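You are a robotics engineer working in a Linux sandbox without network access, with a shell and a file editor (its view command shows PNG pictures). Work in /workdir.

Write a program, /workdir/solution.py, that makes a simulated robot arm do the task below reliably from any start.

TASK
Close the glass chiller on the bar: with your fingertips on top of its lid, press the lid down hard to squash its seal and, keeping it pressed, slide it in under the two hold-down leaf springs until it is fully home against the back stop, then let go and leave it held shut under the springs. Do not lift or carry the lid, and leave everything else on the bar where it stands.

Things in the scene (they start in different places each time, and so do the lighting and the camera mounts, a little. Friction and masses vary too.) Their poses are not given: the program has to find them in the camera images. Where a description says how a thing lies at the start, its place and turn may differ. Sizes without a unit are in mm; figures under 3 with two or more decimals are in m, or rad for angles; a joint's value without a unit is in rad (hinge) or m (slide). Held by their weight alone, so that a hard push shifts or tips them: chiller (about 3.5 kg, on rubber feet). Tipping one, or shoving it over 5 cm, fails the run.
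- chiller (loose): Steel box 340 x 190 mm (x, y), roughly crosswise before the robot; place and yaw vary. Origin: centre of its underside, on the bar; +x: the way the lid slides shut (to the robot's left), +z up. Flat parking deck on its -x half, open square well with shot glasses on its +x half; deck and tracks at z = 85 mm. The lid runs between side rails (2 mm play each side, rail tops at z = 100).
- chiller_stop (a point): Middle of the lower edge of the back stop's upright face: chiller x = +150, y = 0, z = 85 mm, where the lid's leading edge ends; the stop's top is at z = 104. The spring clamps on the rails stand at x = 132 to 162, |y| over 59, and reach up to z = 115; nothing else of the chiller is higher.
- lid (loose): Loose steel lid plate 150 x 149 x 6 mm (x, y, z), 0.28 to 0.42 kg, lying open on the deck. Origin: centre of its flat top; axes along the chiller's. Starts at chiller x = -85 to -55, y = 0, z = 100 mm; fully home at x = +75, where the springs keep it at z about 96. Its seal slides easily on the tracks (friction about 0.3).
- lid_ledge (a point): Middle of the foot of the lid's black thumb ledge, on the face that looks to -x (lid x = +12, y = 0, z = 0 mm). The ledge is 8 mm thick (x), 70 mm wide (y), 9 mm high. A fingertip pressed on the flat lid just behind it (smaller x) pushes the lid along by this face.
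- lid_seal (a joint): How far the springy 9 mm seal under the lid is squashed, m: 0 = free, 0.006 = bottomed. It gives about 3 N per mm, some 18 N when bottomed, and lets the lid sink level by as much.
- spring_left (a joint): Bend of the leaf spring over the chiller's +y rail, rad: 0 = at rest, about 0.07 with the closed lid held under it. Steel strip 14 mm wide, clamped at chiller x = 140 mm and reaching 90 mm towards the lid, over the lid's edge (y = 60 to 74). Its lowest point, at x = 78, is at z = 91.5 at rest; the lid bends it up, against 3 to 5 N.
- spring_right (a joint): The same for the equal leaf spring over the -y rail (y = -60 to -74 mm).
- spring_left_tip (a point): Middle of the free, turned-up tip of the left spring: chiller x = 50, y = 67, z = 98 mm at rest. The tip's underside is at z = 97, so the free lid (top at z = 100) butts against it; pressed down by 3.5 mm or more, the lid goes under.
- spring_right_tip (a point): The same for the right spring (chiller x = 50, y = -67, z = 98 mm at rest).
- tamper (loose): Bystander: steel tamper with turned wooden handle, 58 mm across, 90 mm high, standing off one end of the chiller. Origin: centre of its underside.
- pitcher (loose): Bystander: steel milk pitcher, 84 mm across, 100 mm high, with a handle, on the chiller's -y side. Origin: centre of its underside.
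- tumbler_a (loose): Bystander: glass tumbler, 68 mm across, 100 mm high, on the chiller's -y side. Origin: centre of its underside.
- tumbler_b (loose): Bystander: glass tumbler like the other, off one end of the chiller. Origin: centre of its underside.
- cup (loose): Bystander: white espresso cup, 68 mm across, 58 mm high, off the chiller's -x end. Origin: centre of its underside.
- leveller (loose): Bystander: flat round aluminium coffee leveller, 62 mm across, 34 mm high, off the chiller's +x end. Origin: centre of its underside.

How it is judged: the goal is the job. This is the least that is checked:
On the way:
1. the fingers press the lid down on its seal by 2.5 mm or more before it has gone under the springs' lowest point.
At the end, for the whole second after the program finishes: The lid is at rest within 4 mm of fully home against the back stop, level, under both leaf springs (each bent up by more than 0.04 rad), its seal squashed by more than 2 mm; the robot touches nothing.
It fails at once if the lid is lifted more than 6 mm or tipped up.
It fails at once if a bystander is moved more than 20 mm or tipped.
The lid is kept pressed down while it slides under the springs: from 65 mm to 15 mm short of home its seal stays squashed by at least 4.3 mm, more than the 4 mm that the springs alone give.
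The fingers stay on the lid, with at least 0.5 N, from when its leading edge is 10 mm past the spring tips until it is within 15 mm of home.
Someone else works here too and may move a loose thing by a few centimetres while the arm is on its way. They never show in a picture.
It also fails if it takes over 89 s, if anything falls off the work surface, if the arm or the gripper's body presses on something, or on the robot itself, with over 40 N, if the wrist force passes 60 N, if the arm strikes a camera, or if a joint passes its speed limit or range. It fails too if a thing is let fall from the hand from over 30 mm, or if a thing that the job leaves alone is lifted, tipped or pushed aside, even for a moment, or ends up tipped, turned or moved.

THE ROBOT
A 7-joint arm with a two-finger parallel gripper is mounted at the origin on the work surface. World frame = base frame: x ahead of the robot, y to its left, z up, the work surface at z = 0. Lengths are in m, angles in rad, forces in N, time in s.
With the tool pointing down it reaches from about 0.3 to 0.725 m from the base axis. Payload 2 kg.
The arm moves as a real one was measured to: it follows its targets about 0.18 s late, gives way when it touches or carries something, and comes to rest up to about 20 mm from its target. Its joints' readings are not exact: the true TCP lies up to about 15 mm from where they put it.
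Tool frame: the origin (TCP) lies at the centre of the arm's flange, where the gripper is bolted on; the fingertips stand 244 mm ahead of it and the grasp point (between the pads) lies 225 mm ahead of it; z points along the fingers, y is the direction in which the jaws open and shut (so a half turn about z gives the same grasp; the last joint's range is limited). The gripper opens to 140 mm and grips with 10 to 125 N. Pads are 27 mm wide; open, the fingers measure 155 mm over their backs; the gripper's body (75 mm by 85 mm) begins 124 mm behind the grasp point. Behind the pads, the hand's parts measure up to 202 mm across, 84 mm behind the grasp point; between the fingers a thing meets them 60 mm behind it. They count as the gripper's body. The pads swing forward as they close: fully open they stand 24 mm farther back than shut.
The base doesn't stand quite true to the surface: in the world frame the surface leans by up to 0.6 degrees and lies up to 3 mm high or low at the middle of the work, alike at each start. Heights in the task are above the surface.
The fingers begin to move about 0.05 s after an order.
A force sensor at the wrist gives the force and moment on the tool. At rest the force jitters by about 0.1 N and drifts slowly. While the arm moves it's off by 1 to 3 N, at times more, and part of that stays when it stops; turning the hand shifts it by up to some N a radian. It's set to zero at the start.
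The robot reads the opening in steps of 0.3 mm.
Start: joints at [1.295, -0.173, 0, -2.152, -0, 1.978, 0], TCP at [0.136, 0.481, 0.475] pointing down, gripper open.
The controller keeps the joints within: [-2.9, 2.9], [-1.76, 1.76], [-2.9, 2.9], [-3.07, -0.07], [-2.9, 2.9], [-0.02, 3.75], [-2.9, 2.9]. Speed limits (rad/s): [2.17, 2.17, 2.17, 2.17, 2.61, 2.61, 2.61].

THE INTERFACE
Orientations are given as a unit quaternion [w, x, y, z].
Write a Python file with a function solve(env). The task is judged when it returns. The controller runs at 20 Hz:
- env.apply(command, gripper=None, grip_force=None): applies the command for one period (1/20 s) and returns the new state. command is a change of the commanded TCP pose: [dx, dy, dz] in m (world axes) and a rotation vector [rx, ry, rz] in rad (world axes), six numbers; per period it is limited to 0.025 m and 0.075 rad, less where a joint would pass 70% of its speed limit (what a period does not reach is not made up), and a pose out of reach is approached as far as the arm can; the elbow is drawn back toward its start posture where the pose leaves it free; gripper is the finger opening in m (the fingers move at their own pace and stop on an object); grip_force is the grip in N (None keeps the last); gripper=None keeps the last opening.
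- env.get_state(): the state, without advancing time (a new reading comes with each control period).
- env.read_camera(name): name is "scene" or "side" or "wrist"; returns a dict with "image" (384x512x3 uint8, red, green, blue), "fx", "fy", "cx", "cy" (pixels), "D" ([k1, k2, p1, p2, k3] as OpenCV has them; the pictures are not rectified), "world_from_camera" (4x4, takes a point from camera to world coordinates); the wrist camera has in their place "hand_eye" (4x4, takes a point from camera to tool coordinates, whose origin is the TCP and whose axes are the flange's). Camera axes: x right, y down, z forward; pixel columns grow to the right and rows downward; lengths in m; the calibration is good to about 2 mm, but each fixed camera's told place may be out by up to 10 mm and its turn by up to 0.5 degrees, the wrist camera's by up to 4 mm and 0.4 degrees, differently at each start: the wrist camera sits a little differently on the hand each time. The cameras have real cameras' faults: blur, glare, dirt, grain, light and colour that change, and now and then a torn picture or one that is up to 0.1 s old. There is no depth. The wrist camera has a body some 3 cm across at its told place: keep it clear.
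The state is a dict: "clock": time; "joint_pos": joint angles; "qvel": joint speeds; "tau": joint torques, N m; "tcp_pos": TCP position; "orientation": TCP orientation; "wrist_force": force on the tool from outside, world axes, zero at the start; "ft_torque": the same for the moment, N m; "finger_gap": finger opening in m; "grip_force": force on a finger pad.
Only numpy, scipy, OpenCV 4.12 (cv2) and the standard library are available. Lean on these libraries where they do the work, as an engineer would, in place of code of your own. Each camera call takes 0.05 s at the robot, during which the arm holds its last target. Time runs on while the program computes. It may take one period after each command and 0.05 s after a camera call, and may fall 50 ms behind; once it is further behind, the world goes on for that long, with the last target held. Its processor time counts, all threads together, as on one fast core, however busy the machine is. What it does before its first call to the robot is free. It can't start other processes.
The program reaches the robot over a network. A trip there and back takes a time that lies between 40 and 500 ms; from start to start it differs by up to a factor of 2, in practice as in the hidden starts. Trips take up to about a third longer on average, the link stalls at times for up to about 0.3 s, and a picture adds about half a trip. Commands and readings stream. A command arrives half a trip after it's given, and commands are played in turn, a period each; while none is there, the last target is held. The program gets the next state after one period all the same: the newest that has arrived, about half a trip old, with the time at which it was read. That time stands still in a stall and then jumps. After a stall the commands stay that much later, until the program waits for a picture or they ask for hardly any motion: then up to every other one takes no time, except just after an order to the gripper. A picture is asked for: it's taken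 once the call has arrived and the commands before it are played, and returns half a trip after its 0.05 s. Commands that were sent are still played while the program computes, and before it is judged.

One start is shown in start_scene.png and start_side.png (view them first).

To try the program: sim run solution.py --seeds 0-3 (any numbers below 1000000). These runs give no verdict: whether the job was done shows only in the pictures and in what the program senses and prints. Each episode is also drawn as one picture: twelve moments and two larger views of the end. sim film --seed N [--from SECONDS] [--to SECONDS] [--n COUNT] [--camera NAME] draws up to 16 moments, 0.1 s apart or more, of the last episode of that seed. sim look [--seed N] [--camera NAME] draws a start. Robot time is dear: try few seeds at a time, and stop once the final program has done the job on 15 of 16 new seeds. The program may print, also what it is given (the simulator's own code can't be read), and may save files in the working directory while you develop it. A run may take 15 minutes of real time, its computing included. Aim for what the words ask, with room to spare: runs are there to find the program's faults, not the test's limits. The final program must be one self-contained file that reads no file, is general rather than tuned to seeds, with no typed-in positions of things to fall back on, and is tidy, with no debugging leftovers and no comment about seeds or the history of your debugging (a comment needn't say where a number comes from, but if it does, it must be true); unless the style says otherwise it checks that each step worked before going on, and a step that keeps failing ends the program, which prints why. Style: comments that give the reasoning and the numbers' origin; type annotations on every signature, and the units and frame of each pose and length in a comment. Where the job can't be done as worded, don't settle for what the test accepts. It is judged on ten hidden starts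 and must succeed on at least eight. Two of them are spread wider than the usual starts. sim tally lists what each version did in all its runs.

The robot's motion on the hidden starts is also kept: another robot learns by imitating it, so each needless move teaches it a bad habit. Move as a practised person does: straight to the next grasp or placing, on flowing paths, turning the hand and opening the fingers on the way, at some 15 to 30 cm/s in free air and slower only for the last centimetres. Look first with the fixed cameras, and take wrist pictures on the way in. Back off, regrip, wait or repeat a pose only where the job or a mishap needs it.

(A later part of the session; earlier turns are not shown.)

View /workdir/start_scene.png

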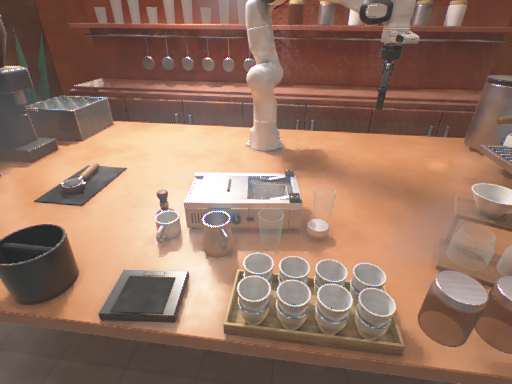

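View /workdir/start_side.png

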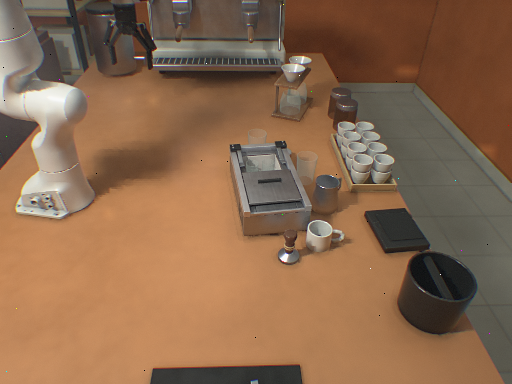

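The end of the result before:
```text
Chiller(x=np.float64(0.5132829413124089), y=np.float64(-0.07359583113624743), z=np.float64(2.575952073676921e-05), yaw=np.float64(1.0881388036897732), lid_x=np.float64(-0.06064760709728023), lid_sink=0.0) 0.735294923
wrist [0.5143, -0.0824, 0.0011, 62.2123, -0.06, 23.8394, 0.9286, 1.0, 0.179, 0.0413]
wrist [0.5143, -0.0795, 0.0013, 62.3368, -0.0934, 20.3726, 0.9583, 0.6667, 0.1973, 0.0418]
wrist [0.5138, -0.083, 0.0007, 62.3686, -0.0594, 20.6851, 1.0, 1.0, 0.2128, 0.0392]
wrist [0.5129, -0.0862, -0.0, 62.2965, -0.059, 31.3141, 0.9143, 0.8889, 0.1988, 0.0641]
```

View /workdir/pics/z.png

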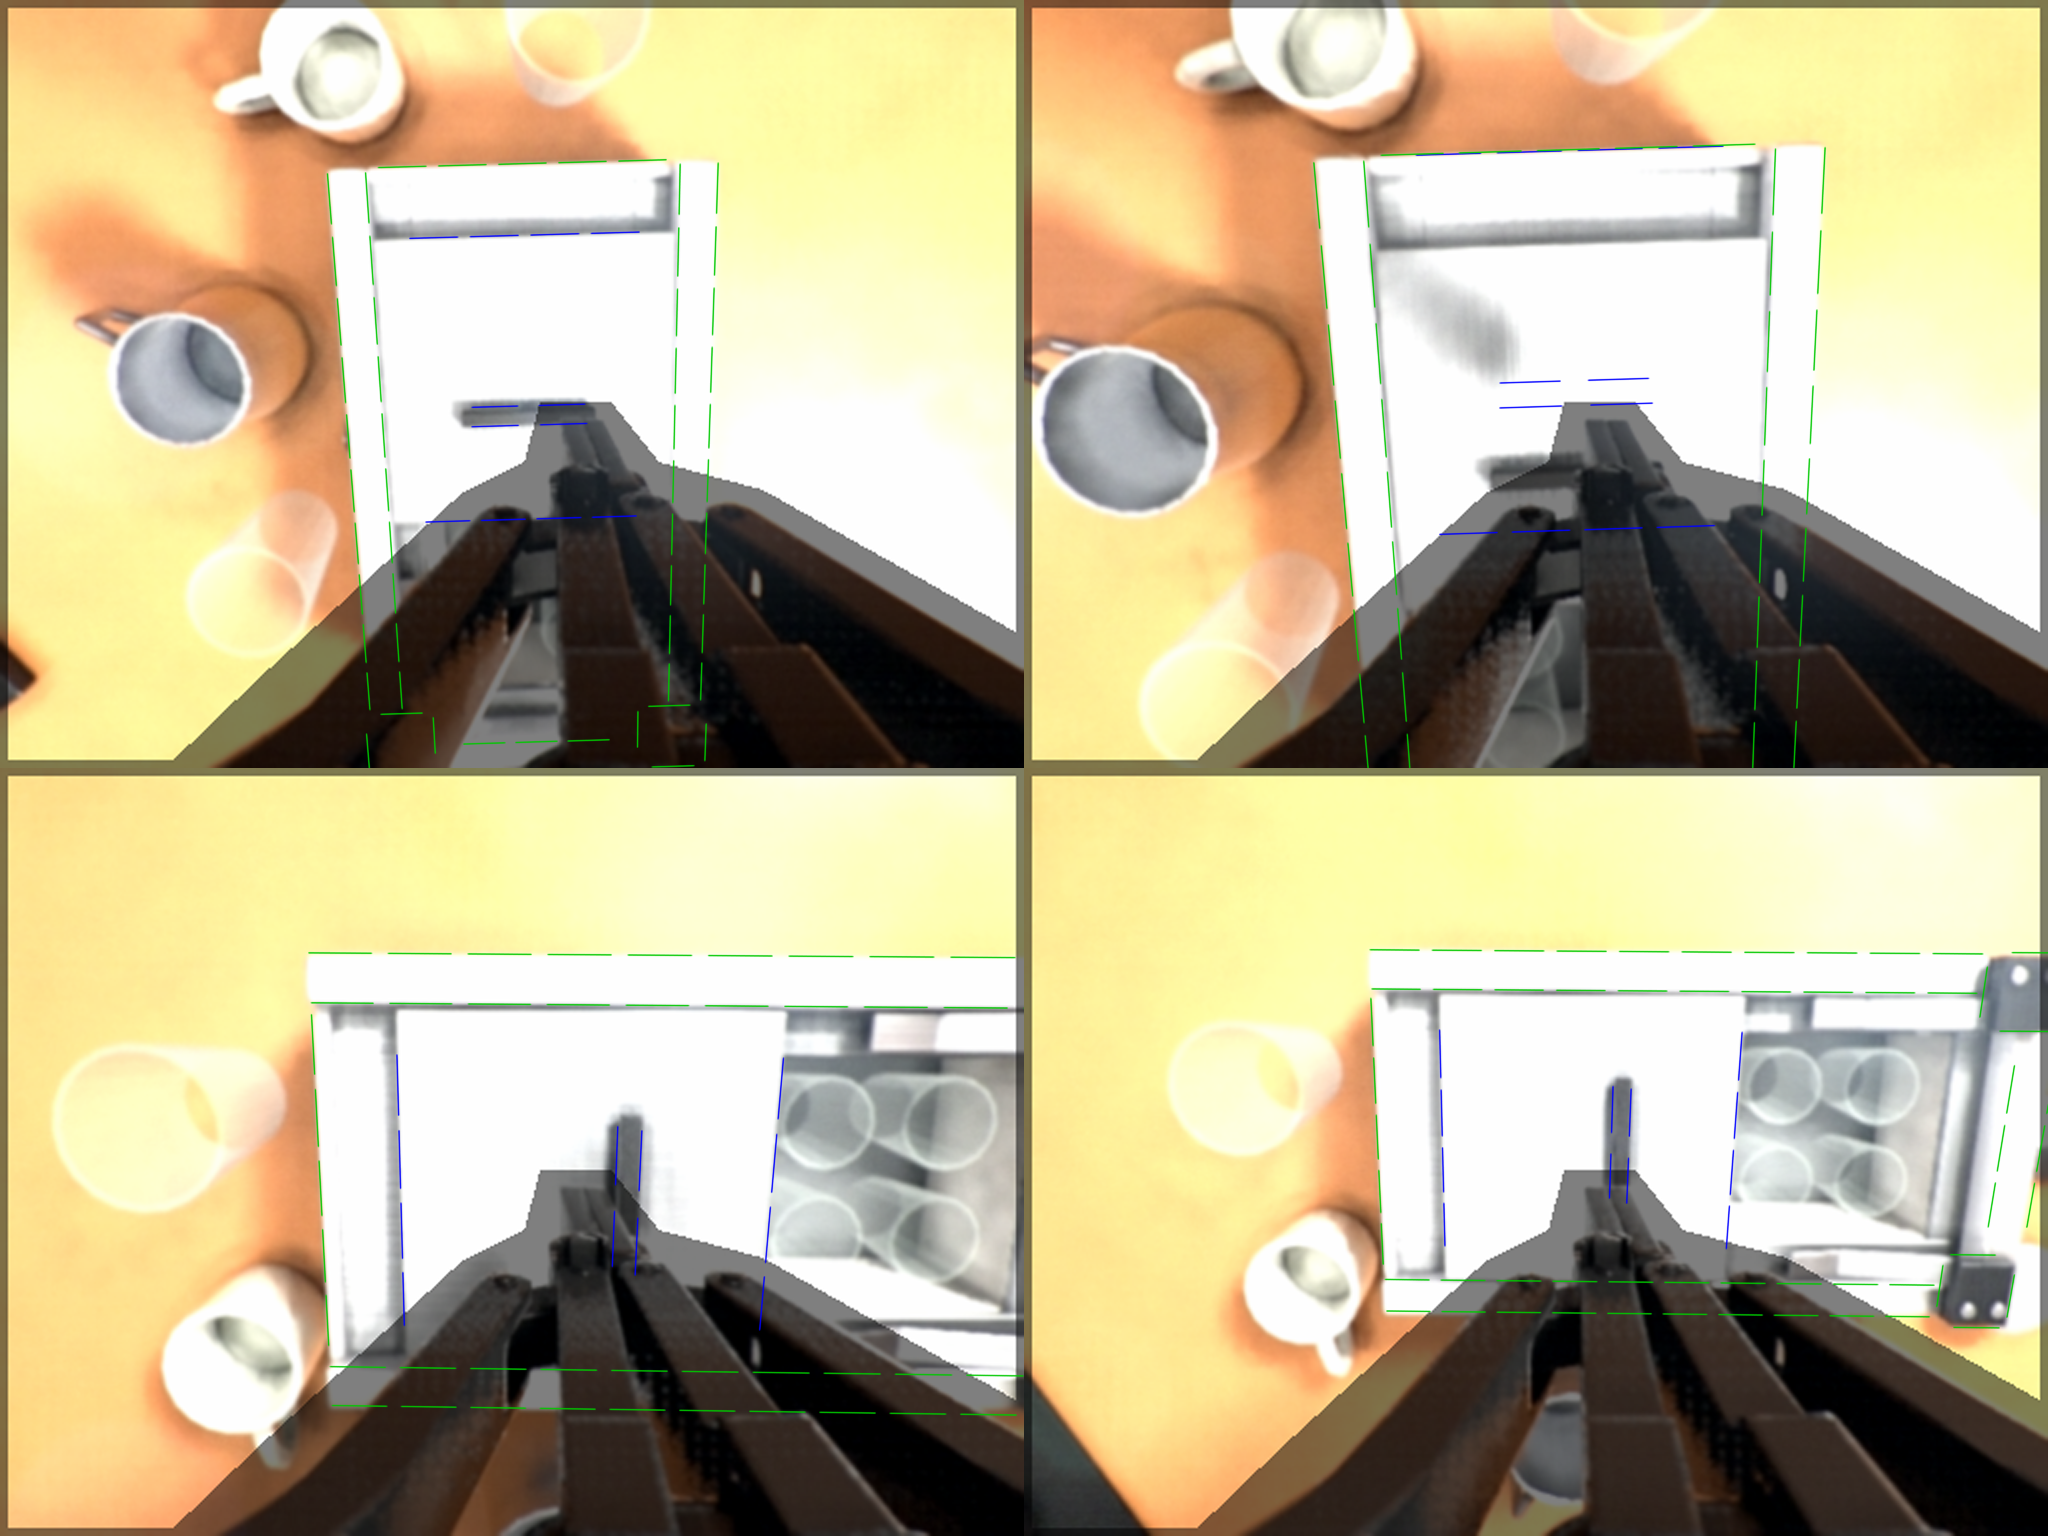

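```bash
cd /workdir; cat > probe2_tail.py <<'E'

import pickle
def solve(env):
    R=Rotation
    s=env.get_state(); log=[]; pics=[]
    c=env.read_camera('side'); v=View(c,c['world_from_camera'])
    ch,_=search(v,Chiller(.52,0,0,np.pi/2,-.07),.24,.75,(-.1,-.04),.005); ch,b,l=refine(v,ch,.003,.001)
    P=[s['tcp_pos'].copy(),R.from_quat(s['orientation'],scalar_first=True)]; tag=['']
    def step(d,r=np.zeros(3)):
        st=env.apply(np.r_[d,r],gripper=0.0); P[0]=P[0]+d; P[1]=R.from_rotvec(r)*P[1]; log.append((tag[0],P[0],P[1].as_quat(),st)); return st
    def go(p,h,T):
        r=R.from_euler('z',h)*R.from_euler('x',np.pi); n=int(T*20); dp=p-P[0]; dr=(r*P[1].inv()).as_rotvec()
        t=np.linspace(0,1,n+1); u=t**3*(10-15*t+6*t*t)
        for k in np.diff(u): step(dp*k,dr*k)
    def hold(n):
        for k in range(n): step(np.zeros(3))
    def pic():
        c=env.read_camera('wrist'); s=env.get_state(); pics.append(('wrist',c,s))
        T=np.eye(4);T[:3,:3]=R.from_quat(s['orientation'],scalar_first=True).as_matrix();T[:3,3]=s['tcp_pos']; return View(c,T@c['hand_eye'])
    tag[0]='go'; go(ch.to_world([ch.lid_x-.005,0,.344+.06]),ch.yaw-np.pi/2,3.5); hold(6)
    v=pic(); ch,_=search(v,ch,.06,.2,(-.1,-.02),.004); ch,b,l=refine(v,ch,.0012,.015); print(ch,b,l)
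    f0=env.get_state()['wrist_force']
    tag[0]='down'; go(ch.to_world([ch.lid_x-.005,0,.344+.012]),ch.yaw-np.pi/2,1.)
    F=lambda: ch.axes@(env.get_state()['wrist_force']-f0)
    tag[0]='press'
    for k in range(150):
        step(np.array([0,0,-.0006]))
        if F()[2]>18: break
    hold(14); pic(); tag[0]='slide'
    for k in range(160):
        f=F(); step(ch.axes[0]*.0018+[0,0,np.clip((f[2]-25)*.00003,-.0005,.0005)])
        if f[0]<-20: break
    tag[0]='hold'; hold(12); pic(); tag[0]='unload'
    for k in range(60):
        f=F(); step(-ch.axes[0]*.001)
        if f[0]>-8: break
    hold(8); tag[0]='up'; go(P[0]+[0,0,.13],ch.yaw-np.pi/2,2.); hold(8); pic()
    pickle.dump((log,pics,(ch.x,ch.y,ch.z,ch.yaw,ch.lid_x),f0),open('data/p2.pkl','wb'))
E
cat vis.py probe2_tail.py > probe2.py; sim run probe2.py --seeds 0; cat > a2.py <<'E'
import pickle,cv2,numpy as np,vis as M
from scipy.spatial.transform import Rotation as R
log,pics,ch,f0=pickle.load(open('data/p2.pkl','rb')); ch=M.Chiller(*ch)
ims=[cv2.resize(p[1]['image'],None,fx=1.8,fy=1.8,interpolation=cv2.INTER_CUBIC) for p in pics]
cv2.imwrite('pics/z.png',np.vstack([np.hstack(ims[:2]),np.hstack(ims[2:])])[...,::-1])
np.set_printoptions(precision=1,suppress=True,linewidth=200,formatter={'float':'{:6.1f}'.format})
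for t,p,q,s in log[70::3]:
    r=R.from_quat(s['orientation'],scalar_first=True)
    print(f"{t:6s}{s['clock']:6.2f}",ch.from_world(p-[0,0,.244])*1e3,ch.from_world(s['tcp_pos']+r.apply([0,0,.244]))*1e3,ch.axes@np.degrees((r*R.from_quat(q).inv()).as_rotvec()),ch.axes@(s['wrist_force']-f0),round(s['finger_gap']*1e3,1),round(s['grip_force']))
E
python3 a2.py
```

View /workdir/pics/z.png

```text
seed 0: ran (27.66 s, 0.19 s of it while the program computed)
  peaks (forces smoothed over 0.04 s; joint_speed as a share of its limit): {'wrist_N': 39.05, 'joint_speed': 0.33}
  printed:
    Chiller(x=np.float64(0.513963973959558), y=np.float64(-0.08376647650220935), z=np.float64(0.0006773455826192369), yaw=np.float64(1.0865270819174513), lid_x=np.float64(-0.05927846180069855), lid_sink=0.0) 1.0 1.0
seed 0 drawn, picture: /workdir/pics/film_3_0.png
1 run
go      4.22 [ -57.0    5.2  159.3] [ -41.7   42.6  161.3] [  -0.1    0.1    6.5] [  -0.5   -0.9    0.8] 0.0 0
go      4.33 [ -57.0    5.2  159.3] [ -49.1   31.7  160.2] [  -0.1    0.1    4.6] [  -0.1    0.3    0.3] 0.0 0
down    5.33 [ -57.0    5.2  159.3] [ -61.2   11.7  158.0] [  -0.0    0.5    0.9] [   0.1   -0.0   -0.1] 0.0 0
down    5.42 [ -57.4    4.9  156.6] [ -61.1   11.7  158.0] [  -0.0    0.5    0.9] [   0.2    0.0   -0.2] 0.0 0
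down    5.60 [ -58.7    4.0  148.2] [ -61.1   11.7  157.9] [   0.0    0.5    0.9] [  -0.0    0.0   -0.0] 0.0 0
down    5.76 [ -60.6    2.6  135.7] [ -61.1   11.7  157.9] [   0.0    0.5    0.9] [   0.0   -0.1   -0.0] 0.0 0
down    5.91 [ -62.6    1.2  123.1] [ -61.1   11.7  157.9] [   0.0    0.5    0.9] [   0.1   -0.0    0.0] 0.0 0
down    6.00 [ -63.9    0.3  114.7] [ -61.2   11.8  157.6] [   0.0    0.5    0.9] [   0.5   -0.1    0.4] 0.0 0
down    6.12 [ -64.3    0.0  112.1] [ -61.6   10.8  155.8] [   0.0    0.5    0.7] [   0.4    0.4    0.3] 0.0 0
press   6.33 [ -64.3   -0.0  110.8] [ -63.0    6.3  146.4] [  -0.1    0.7    0.1] [  -0.6    0.3    1.5] 0.0 0
press   6.46 [ -64.3   -0.0  109.0] [ -64.5    3.7  134.9] [  -0.1    0.8   -0.4] [  -0.1   -0.2   -0.4] 0.0 0
press   6.65 [ -64.3   -0.0  107.2] [ -66.9    2.2  118.9] [   0.1    1.1   -0.7] [   0.2   -0.8   -0.7] 0.0 0
press   6.72 [ -64.3   -0.0  105.4] [ -67.6    1.9  115.3] [   0.2    1.1   -0.7] [   0.0   -0.8   -0.0] 0.0 0
press   6.97 [ -64.3   -0.0  103.6] [ -68.0    1.3  112.1] [   0.2    1.1   -0.8] [   0.1    0.1    0.1] 0.0 0
press   7.13 [ -64.3   -0.0  101.8] [ -67.8    1.2  111.7] [   0.2    1.1   -0.8] [   0.2    0.3    0.4] 0.0 0
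press   7.21 [ -64.3   -0.0  100.0] [ -67.7    1.3  111.1] [   0.1    1.1   -0.8] [   0.3    0.1    0.2] 0.0 0
press   7.43 [ -64.3   -0.0   98.2] [ -67.7    1.5  108.3] [   0.1    1.1   -0.8] [   0.3    0.1    0.0] 0.0 0
press   7.58 [ -64.3   -0.0   96.4] [ -67.7    1.5  106.5] [   0.1    1.1   -0.8] [   0.5   -0.2   -0.3] 0.0 0
press   7.68 [ -64.3   -0.0   94.6] [ -67.7    1.5  105.1] [   0.1    1.1   -0.7] [   0.1    0.3    0.1] 0.0 0
press   7.86 [ -64.3   -0.0   92.8] [ -67.7    1.5  103.0] [   0.2    1.1   -0.7] [   0.4   -0.3    0.4] 0.0 0
press   8.02 [ -64.3   -0.0   91.0] [ -67.7    1.5  101.5] [   0.2    1.1   -0.7] [  -0.1   -0.1    0.0] 0.0 0
press   8.19 [ -64.3   -0.0   89.2] [ -67.6    1.5   99.6] [   0.1    1.1   -0.7] [   0.4    0.0    0.2] 0.0 0
press   8.29 [ -64.3   -0.0   87.4] [ -67.6    1.4   98.7] [   0.1    1.1   -0.7] [   0.1    0.4    1.6] 0.0 1
press   8.47 [ -64.3   -0.0   85.6] [ -67.6    1.4   98.5] [   0.1    1.0   -0.7] [  -0.2    0.8    2.5] 0.0 1
press   8.60 [ -64.3   -0.0   83.8] [ -67.6    1.4   98.2] [   0.1    1.0   -0.7] [  -0.2    0.9    3.3] 0.0 2
press   8.75 [ -64.3   -0.0   82.0] [ -67.6    1.5   97.8] [   0.1    1.0   -0.7] [  -0.1    1.2    4.2] 0.0 2
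press   8.92 [ -64.3   -0.0   80.2] [ -67.6    1.5   97.5] [   0.0    1.0   -0.7] [  -0.4    1.7    5.4] 0.0 3
press   9.00 [ -64.3   -0.0   78.4] [ -67.6    1.5   97.3] [  -0.0    1.0   -0.7] [  -0.5    1.7    5.9] 0.0 3
press   9.24 [ -64.3   -0.0   76.6] [ -67.5    1.5   96.7] [  -0.1    0.9   -0.7] [  -0.6    2.3    7.3] 0.0 4
press   9.38 [ -64.3   -0.0   74.8] [ -67.5    1.5   96.4] [  -0.1    0.9   -0.7] [  -0.5    2.4    8.3] 0.0 4
press   9.51 [ -64.3   -0.0   73.0] [ -67.5    1.5   96.1] [  -0.1    0.9   -0.7] [  -0.6    2.8    8.8] 0.0 4
press   9.69 [ -64.3   -0.0   71.2] [ -67.5    1.5   95.7] [  -0.2    0.9   -0.7] [  -0.8    2.9   10.1] 0.0 5
press   9.83 [ -64.3   -0.0   69.4] [ -67.5    1.5   95.4] [  -0.2    0.9   -0.7] [  -0.9    3.3   11.2] 0.0 5
press   9.97 [ -64.3   -0.0   67.6] [ -67.5    1.5   95.1] [  -0.2    0.9   -0.7] [  -1.1    3.8   11.8] 0.0 6
press  10.12 [ -64.3   -0.0   65.8] [ -67.5    1.5   94.7] [  -0.3    0.9   -0.7] [  -0.8    3.9   12.8] 0.0 6
press  10.28 [ -64.3   -0.0   64.0] [ -67.5    1.5   94.4] [  -0.3    0.9   -0.7] [  -1.1    4.1   13.8] 0.0 7
press  10.38 [ -64.3   -0.0   62.2] [ -67.5    1.5   94.2] [  -0.3    0.8   -0.7] [  -1.1    4.2   14.4] 0.0 7
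press  10.52 [ -64.3   -0.0   60.4] [ -67.5    1.5   93.8] [  -0.4    0.8   -0.7] [  -1.1    4.6   15.2] 0.0 8
press  10.73 [ -64.3   -0.0   58.6] [ -67.4    1.5   93.4] [  -0.4    0.8   -0.7] [  -1.2    4.8   16.6] 0.0 8
press  10.87 [ -64.3   -0.0   56.8] [ -67.4    1.5   93.1] [  -0.5    0.8   -0.7] [  -1.3    5.2   17.5] 0.0 9
press  11.02 [ -64.3   -0.0   55.0] [ -67.4    1.5   92.8] [  -0.5    0.8   -0.7] [  -1.2    5.3   18.3] 0.0 9
press  11.18 [ -64.3   -0.0   55.0] [ -67.4    1.5   92.7] [  -0.5    0.8   -0.7] [  -1.5    6.1   19.9] 0.0 10
press  11.34 [ -64.3   -0.0   55.0] [ -67.4    1.5   92.7] [  -0.5    0.8   -0.7] [  -1.4    6.6   21.4] 0.0 11
press  11.48 [ -64.3   -0.0   55.0] [ -67.4    1.5   92.6] [  -0.5    0.8   -0.7] [  -1.6    7.2   22.6] 0.0 11
press  11.55 [ -64.3   -0.0   55.0] [ -67.3    0.9   92.6] [  -0.6    0.8   -0.7] [  -1.3    6.2   22.3] 0.0 11
slide  12.48 [ -62.5    0.0   54.9] [ -67.0    0.1   92.6] [  -0.8    0.7   -0.7] [  -1.3    6.2   22.8] 0.0 11
slide  12.64 [ -57.1    0.0   54.7] [ -67.0    0.1   92.6] [  -0.8    0.7   -0.7] [  -1.3    6.1   22.8] 0.0 11
slide  12.74 [ -51.7    0.0   54.5] [ -67.0    0.1   92.6] [  -0.8    0.7   -0.7] [  -1.3    6.2   22.8] 0.0 11
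slide  12.95 [ -46.3    0.0   54.3] [ -67.0    0.1   92.6] [  -0.8    0.7   -0.7] [  -1.6    6.2   22.7] 0.0 11
slide  13.13 [ -40.9    0.0   54.1] [ -66.7   -0.1   92.6] [  -0.8    0.7   -0.6] [  -3.6    5.1   22.1] 0.0 11
slide  13.26 [ -35.5    0.0   54.0] [ -66.4   -0.3   92.6] [  -0.9    0.7   -0.6] [  -5.2    5.5   23.2] 0.0 12
slide  13.43 [ -30.1    0.0   53.8] [ -65.7   -0.3   92.6] [  -0.9    0.7   -0.5] [  -7.2    5.2   23.6] 0.0 12
slide  13.57 [ -24.7    0.0   53.6] [ -63.7   -0.3   92.6] [  -1.0    0.7   -0.3] [  -7.5    4.8   23.1] 0.0 12
slide  13.71 [ -19.3    0.0   53.5] [ -60.3   -0.4   92.6] [  -1.1    0.7    0.1] [  -7.6    4.8   23.6] 0.0 12
slide  13.88 [ -13.9    0.0   53.4] [ -55.6   -0.4   92.6] [  -1.2    0.6    0.6] [  -7.2    4.8   23.6] 0.0 12
slide  14.03 [  -8.5    0.0   53.3] [ -51.1   -0.5   92.6] [  -1.4    0.6    0.7] [  -7.6    4.4   23.6] 0.0 12
slide  14.18 [  -3.1    0.0   53.2] [ -46.4   -0.6   92.6] [  -1.4    0.6    0.7] [  -7.1    4.7   24.2] 0.0 12
slide  14.30 [   2.3   -0.0   53.1] [ -42.1   -0.6   92.6] [  -1.4    0.6    0.7] [  -7.0    4.4   24.2] 0.0 12
slide  14.44 [   7.7   -0.0   53.0] [ -36.8   -0.7   92.6] [  -1.5    0.6    0.7] [  -7.1    4.5   23.4] 0.0 12
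slide  14.59 [  13.1   -0.0   52.9] [ -31.2   -0.8   92.6] [  -1.5    0.5    0.7] [  -7.1    4.5   24.1] 0.0 12
slide  14.78 [  18.5   -0.0   52.8] [ -24.2   -0.9   92.6] [  -1.6    0.5    0.7] [  -7.4    4.7   25.0] 0.0 12
slide  14.93 [  23.9   -0.0   52.8] [ -19.5   -1.0   92.6] [  -1.6    0.5    0.7] [  -7.9    4.6   24.3] 0.0 12
slide  15.05 [  29.3   -0.0   52.7] [ -15.7   -1.0   92.6] [  -1.7    0.4    0.7] [  -8.6    5.1   25.3] 0.0 12
slide  15.16 [  34.7   -0.0   52.8] [ -13.7   -1.1   92.6] [  -1.7    0.4    0.6] [ -11.0    6.3   26.2] 0.0 13
slide  15.38 [  40.1   -0.0   52.9] [ -11.8   -1.2   92.6] [  -1.7    0.4    0.5] [ -12.1    5.5   26.1] 0.0 13
slide  15.49 [  45.5   -0.0   53.0] [  -8.9   -1.2   92.6] [  -1.7    0.5    0.5] [ -12.7    6.0   26.5] 0.0 13
slide  15.65 [  50.9   -0.0   53.1] [  -5.5   -1.3   92.6] [  -1.7    0.7    0.5] [ -13.7    4.9   26.0] 0.0 13
slide  15.82 [  56.3   -0.0   53.2] [  -3.2   -1.4   92.6] [  -1.6    1.0    0.5] [ -15.4    5.5   26.6] 0.0 13
slide  15.97 [  61.7   -0.0   53.4] [  -2.9   -1.5   92.6] [  -1.5    1.4    0.5] [ -15.9    5.8   26.2] 0.0 13
slide  16.13 [  67.1   -0.0   53.5] [   5.1   -1.6   92.6] [  -1.5    1.3    0.6] [ -13.5    5.0   25.5] 0.0 13
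slide  16.28 [  72.5   -0.0   53.5] [  13.6   -1.7   92.6] [  -1.6    1.2    0.7] [ -13.4    5.0   25.6] 0.0 13
slide  16.38 [  77.9   -0.0   53.6] [  18.1   -1.8   92.6] [  -1.6    1.2    0.7] [ -13.6    5.5   25.6] 0.0 13
slide  16.53 [  83.3   -0.0   53.7] [  23.8   -1.8   92.6] [  -1.6    1.2    0.7] [ -12.7    5.6   25.8] 0.0 13
slide  16.71 [  88.7   -0.0   53.7] [  30.0   -1.9   92.6] [  -1.6    1.2    0.7] [ -12.5    5.6   25.5] 0.0 13
slide  16.86 [  94.1   -0.0   53.8] [  35.5   -2.0   92.6] [  -1.6    1.2    0.7] [ -12.9    4.5   25.6] 0.0 13
slide  17.02 [  99.5   -0.0   53.8] [  41.7   -2.1   92.6] [  -1.6    1.2    0.7] [ -12.8    5.0   25.9] 0.0 13
slide  17.18 [ 104.9   -0.0   53.9] [  47.3   -2.2   92.5] [  -1.6    1.1    0.7] [ -12.7    4.9   25.4] 0.0 13
slide  17.33 [ 110.3   -0.0   53.9] [  53.1   -2.3   92.5] [  -1.6    1.1    0.7] [ -12.7    4.6   24.7] 0.0 12
slide  17.47 [ 115.7   -0.0   53.8] [  58.0   -2.3   92.5] [  -1.5    1.1    0.7] [ -12.7    4.3   24.5] 0.0 12
slide  17.60 [ 121.1   -0.0   53.8] [  63.0   -2.4   92.5] [  -1.5    1.1    0.7] [ -12.3    4.7   23.9] 0.0 12
slide  17.77 [ 126.5   -0.0   53.7] [  69.4   -2.5   92.5] [  -1.5    1.1    0.7] [ -12.8    4.5   24.6] 0.0 12
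slide  17.92 [ 131.9   -0.0   53.7] [  69.7   -2.6   92.5] [  -1.3    1.4    0.6] [ -15.7    4.1   25.2] 0.0 13
slide  18.06 [ 137.3   -0.0   53.7] [  69.8   -2.6   92.5] [  -1.1    1.7    0.6] [ -17.6    4.1   25.5] 0.0 13
slide  18.17 [ 142.7   -0.0   53.8] [  69.9   -2.7   92.6] [  -1.1    2.0    0.5] [ -19.1    4.0   25.6] 0.0 13
slide  18.26 [ 148.1   -0.0   53.8] [  70.1   -2.7   92.6] [  -1.0    2.3    0.5] [ -20.4    4.0   25.7] 0.0 13
hold   18.43 [ 149.9   -0.0   53.8] [  70.4   -2.8   92.6] [  -0.9    2.8    0.5] [ -22.3    4.1   26.1] 0.0 13
hold   18.65 [ 149.9   -0.0   53.8] [  70.7   -2.9   92.7] [  -0.7    3.4    0.5] [ -24.3    4.0   25.9] -0.0 13
hold   18.79 [ 149.9   -0.0   53.8] [  70.9   -2.9   92.8] [  -0.6    3.9    0.5] [ -25.7    3.8   26.5] -0.0 13
hold   18.95 [ 149.9   -0.0   53.8] [  71.2   -3.0   92.8] [  -0.5    4.4    0.4] [ -27.3    3.7   26.6] -0.0 13
unload 19.80 [ 147.9   -0.0   53.8] [  76.1   -3.9   92.9] [  -0.5    4.8    0.6] [ -25.7    3.9   26.6] -0.0 13
unload 20.00 [ 144.9   -0.0   53.8] [  76.1   -3.9   92.9] [  -0.5    4.8    0.6] [ -25.8    3.9   26.6] -0.0 13
unload 20.14 [ 141.9   -0.0   53.8] [  76.1   -3.9   92.9] [  -0.5    4.8    0.6] [ -26.0    3.9   26.6] -0.0 13
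unload 20.29 [ 138.9   -0.0   53.8] [  76.0   -3.9   92.9] [  -0.5    4.8    0.6] [ -25.3    4.3   26.7] -0.0 13
unload 20.43 [ 135.9   -0.0   53.8] [  76.0   -4.0   92.9] [  -0.5    4.8    0.6] [ -24.6    4.6   26.9] -0.0 13
unload 20.52 [ 132.9   -0.0   53.8] [  75.9   -4.0   92.9] [  -0.5    4.8    0.6] [ -24.0    4.9   26.9] -0.0 13
unload 20.74 [ 129.9   -0.0   53.8] [  75.8   -4.0   92.9] [  -0.5    4.8    0.6] [ -22.6    5.8   27.0] -0.0 14
unload 20.90 [ 126.9   -0.0   53.8] [  75.7   -4.1   92.9] [  -0.5    4.8    0.6] [ -21.7    6.2   27.2] -0.0 14
unload 20.97 [ 123.9   -0.0   53.8] [  75.6   -4.1   92.9] [  -0.5    4.8    0.6] [ -21.4    6.3   27.2] -0.0 14
unload 21.18 [ 120.9   -0.0   53.8] [  75.5   -4.1   92.8] [  -0.4    4.7    0.4] [ -20.3    6.9   28.3] -0.0 14
unload 21.33 [ 117.9   -0.0   53.8] [  75.4   -4.0   92.8] [  -0.4    4.6    0.2] [ -19.4    6.9   28.9] -0.0 14
unload 21.43 [ 114.9   -0.0   53.8] [  75.4   -4.0   92.7] [  -0.3    4.5    0.1] [ -18.8    7.1   29.3] -0.0 15
unload 21.57 [ 111.9   -0.0   53.8] [  75.3   -4.0   92.7] [  -0.3    4.4   -0.0] [ -18.2    7.3   29.1] -0.0 15
unload 21.77 [ 108.9   -0.0   53.8] [  75.3   -4.0   92.7] [  -0.2    4.3   -0.3] [ -16.7    6.7   28.5] -0.0 14
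unload 21.93 [ 105.9   -0.0   53.8] [  75.2   -3.9   92.7] [  -0.1    4.2   -0.5] [ -15.8    5.7   28.0] -0.0 14
unload 22.08 [ 102.9   -0.0   53.8] [  75.2   -3.9   92.7] [  -0.1    4.0   -0.6] [ -15.0    6.0   27.9] -0.0 14
unload 22.15 [  99.9   -0.0   53.8] [  75.1   -3.9   92.7] [  -0.1    4.0   -0.6] [ -14.0    5.9   27.4] -0.0 14
unload 22.33 [  96.9   -0.0   53.8] [  75.1   -3.9   92.6] [  -0.2    3.7   -0.6] [ -13.3    6.0   27.5] -0.0 14
unload 22.54 [  93.9   -0.0   53.8] [  75.0   -3.8   92.6] [  -0.2    3.3   -0.5] [ -12.4    6.1   27.2] -0.0 14
unload 22.69 [  90.9   -0.0   53.8] [  74.9   -3.8   92.6] [  -0.3    3.2   -0.5] [ -12.1    6.0   27.3] -0.0 14
unload 22.85 [  89.9   -0.0   53.8] [  74.8   -3.8   92.5] [  -0.4    3.0   -0.5] [ -10.9    6.0   26.9] -0.0 14
unload 22.93 [  89.9   -0.0   53.8] [  74.8   -3.7   92.5] [  -0.4    2.9   -0.5] [ -10.5    6.2   27.2] -0.0 13
unload 23.13 [  89.9   -0.0   53.8] [  74.7   -3.7   92.5] [  -0.5    2.6   -0.4] [  -9.6    6.0   26.9] -0.0 13
up     23.27 [  89.9   -0.0   54.3] [  74.6   -3.7   92.5] [  -0.5    2.4   -0.4] [  -8.8    6.2   26.6] -0.0 13
up     23.43 [  89.9   -0.0   57.3] [  74.6   -3.6   92.4] [  -0.6    2.1   -0.4] [  -8.1    6.1   26.6] -0.0 13
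up     23.56 [  89.9   -0.0   64.1] [  74.6   -3.6   92.4] [  -0.6    2.1   -0.4] [  -8.1    5.9   26.5] -0.0 13
up     23.74 [  89.9   -0.0   75.0] [  74.6   -3.6   92.4] [  -0.6    2.1   -0.4] [  -8.2    6.0   26.4] -0.0 13
up     23.88 [  89.9   -0.0   89.6] [  74.6   -3.6   92.5] [  -0.6    2.1   -0.4] [  -8.1    5.9   25.9] -0.0 13
up     24.05 [  89.9   -0.0  106.7] [  74.6   -3.7   92.6] [  -0.6    2.1   -0.4] [  -7.7    5.2   22.4] -0.0 11
up     24.06 [  89.9   -0.0  124.9] [  74.6   -3.7   92.6] [  -0.6    2.1   -0.4] [  -7.7    5.2   22.1] -0.0 11
up     24.33 [  89.9   -0.0  142.6] [  74.6   -3.8   92.9] [  -0.7    2.0   -0.4] [  -6.9    2.9   11.5] -0.0 6
up     24.46 [  89.9   -0.0  158.1] [  74.7   -3.9   93.4] [  -0.7    1.9   -0.5] [  -6.4    2.3    7.4] -0.0 4
up     24.57 [  89.9   -0.0  170.4] [  74.8   -3.9   93.4] [  -0.7    1.9   -0.5] [  -6.0    2.0    6.9] -0.0 4
up     24.78 [  89.9   -0.0  178.6] [  80.5   -4.2   98.1] [  -0.8    1.2   -0.8] [  -0.2    0.7   -0.3] -0.0 0
up     24.95 [  89.9   -0.0  182.7] [  84.6   -4.5  111.7] [  -0.8    0.9   -0.7] [   0.5    0.1   -0.9] -0.0 0
up     25.05 [  89.9   -0.0  183.8] [  85.4   -5.3  124.5] [  -0.9    0.9   -0.8] [   0.4   -0.3   -0.5] -0.0 0
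up     25.24 [  89.9   -0.0  183.8] [  85.6   -5.7  148.8] [  -1.0    0.8   -0.9] [  -1.0   -1.7    0.9] -0.0 0
up     25.40 [  89.9   -0.0  183.8] [  85.5   -5.5  163.2] [  -1.1    0.7   -0.9] [   0.3    0.5    0.6] -0.0 0
up     25.47 [  89.9   -0.0  183.8] [  85.6   -5.5  167.5] [  -1.1    0.7   -0.9] [   0.6   -0.2    0.2] -0.0 0
```

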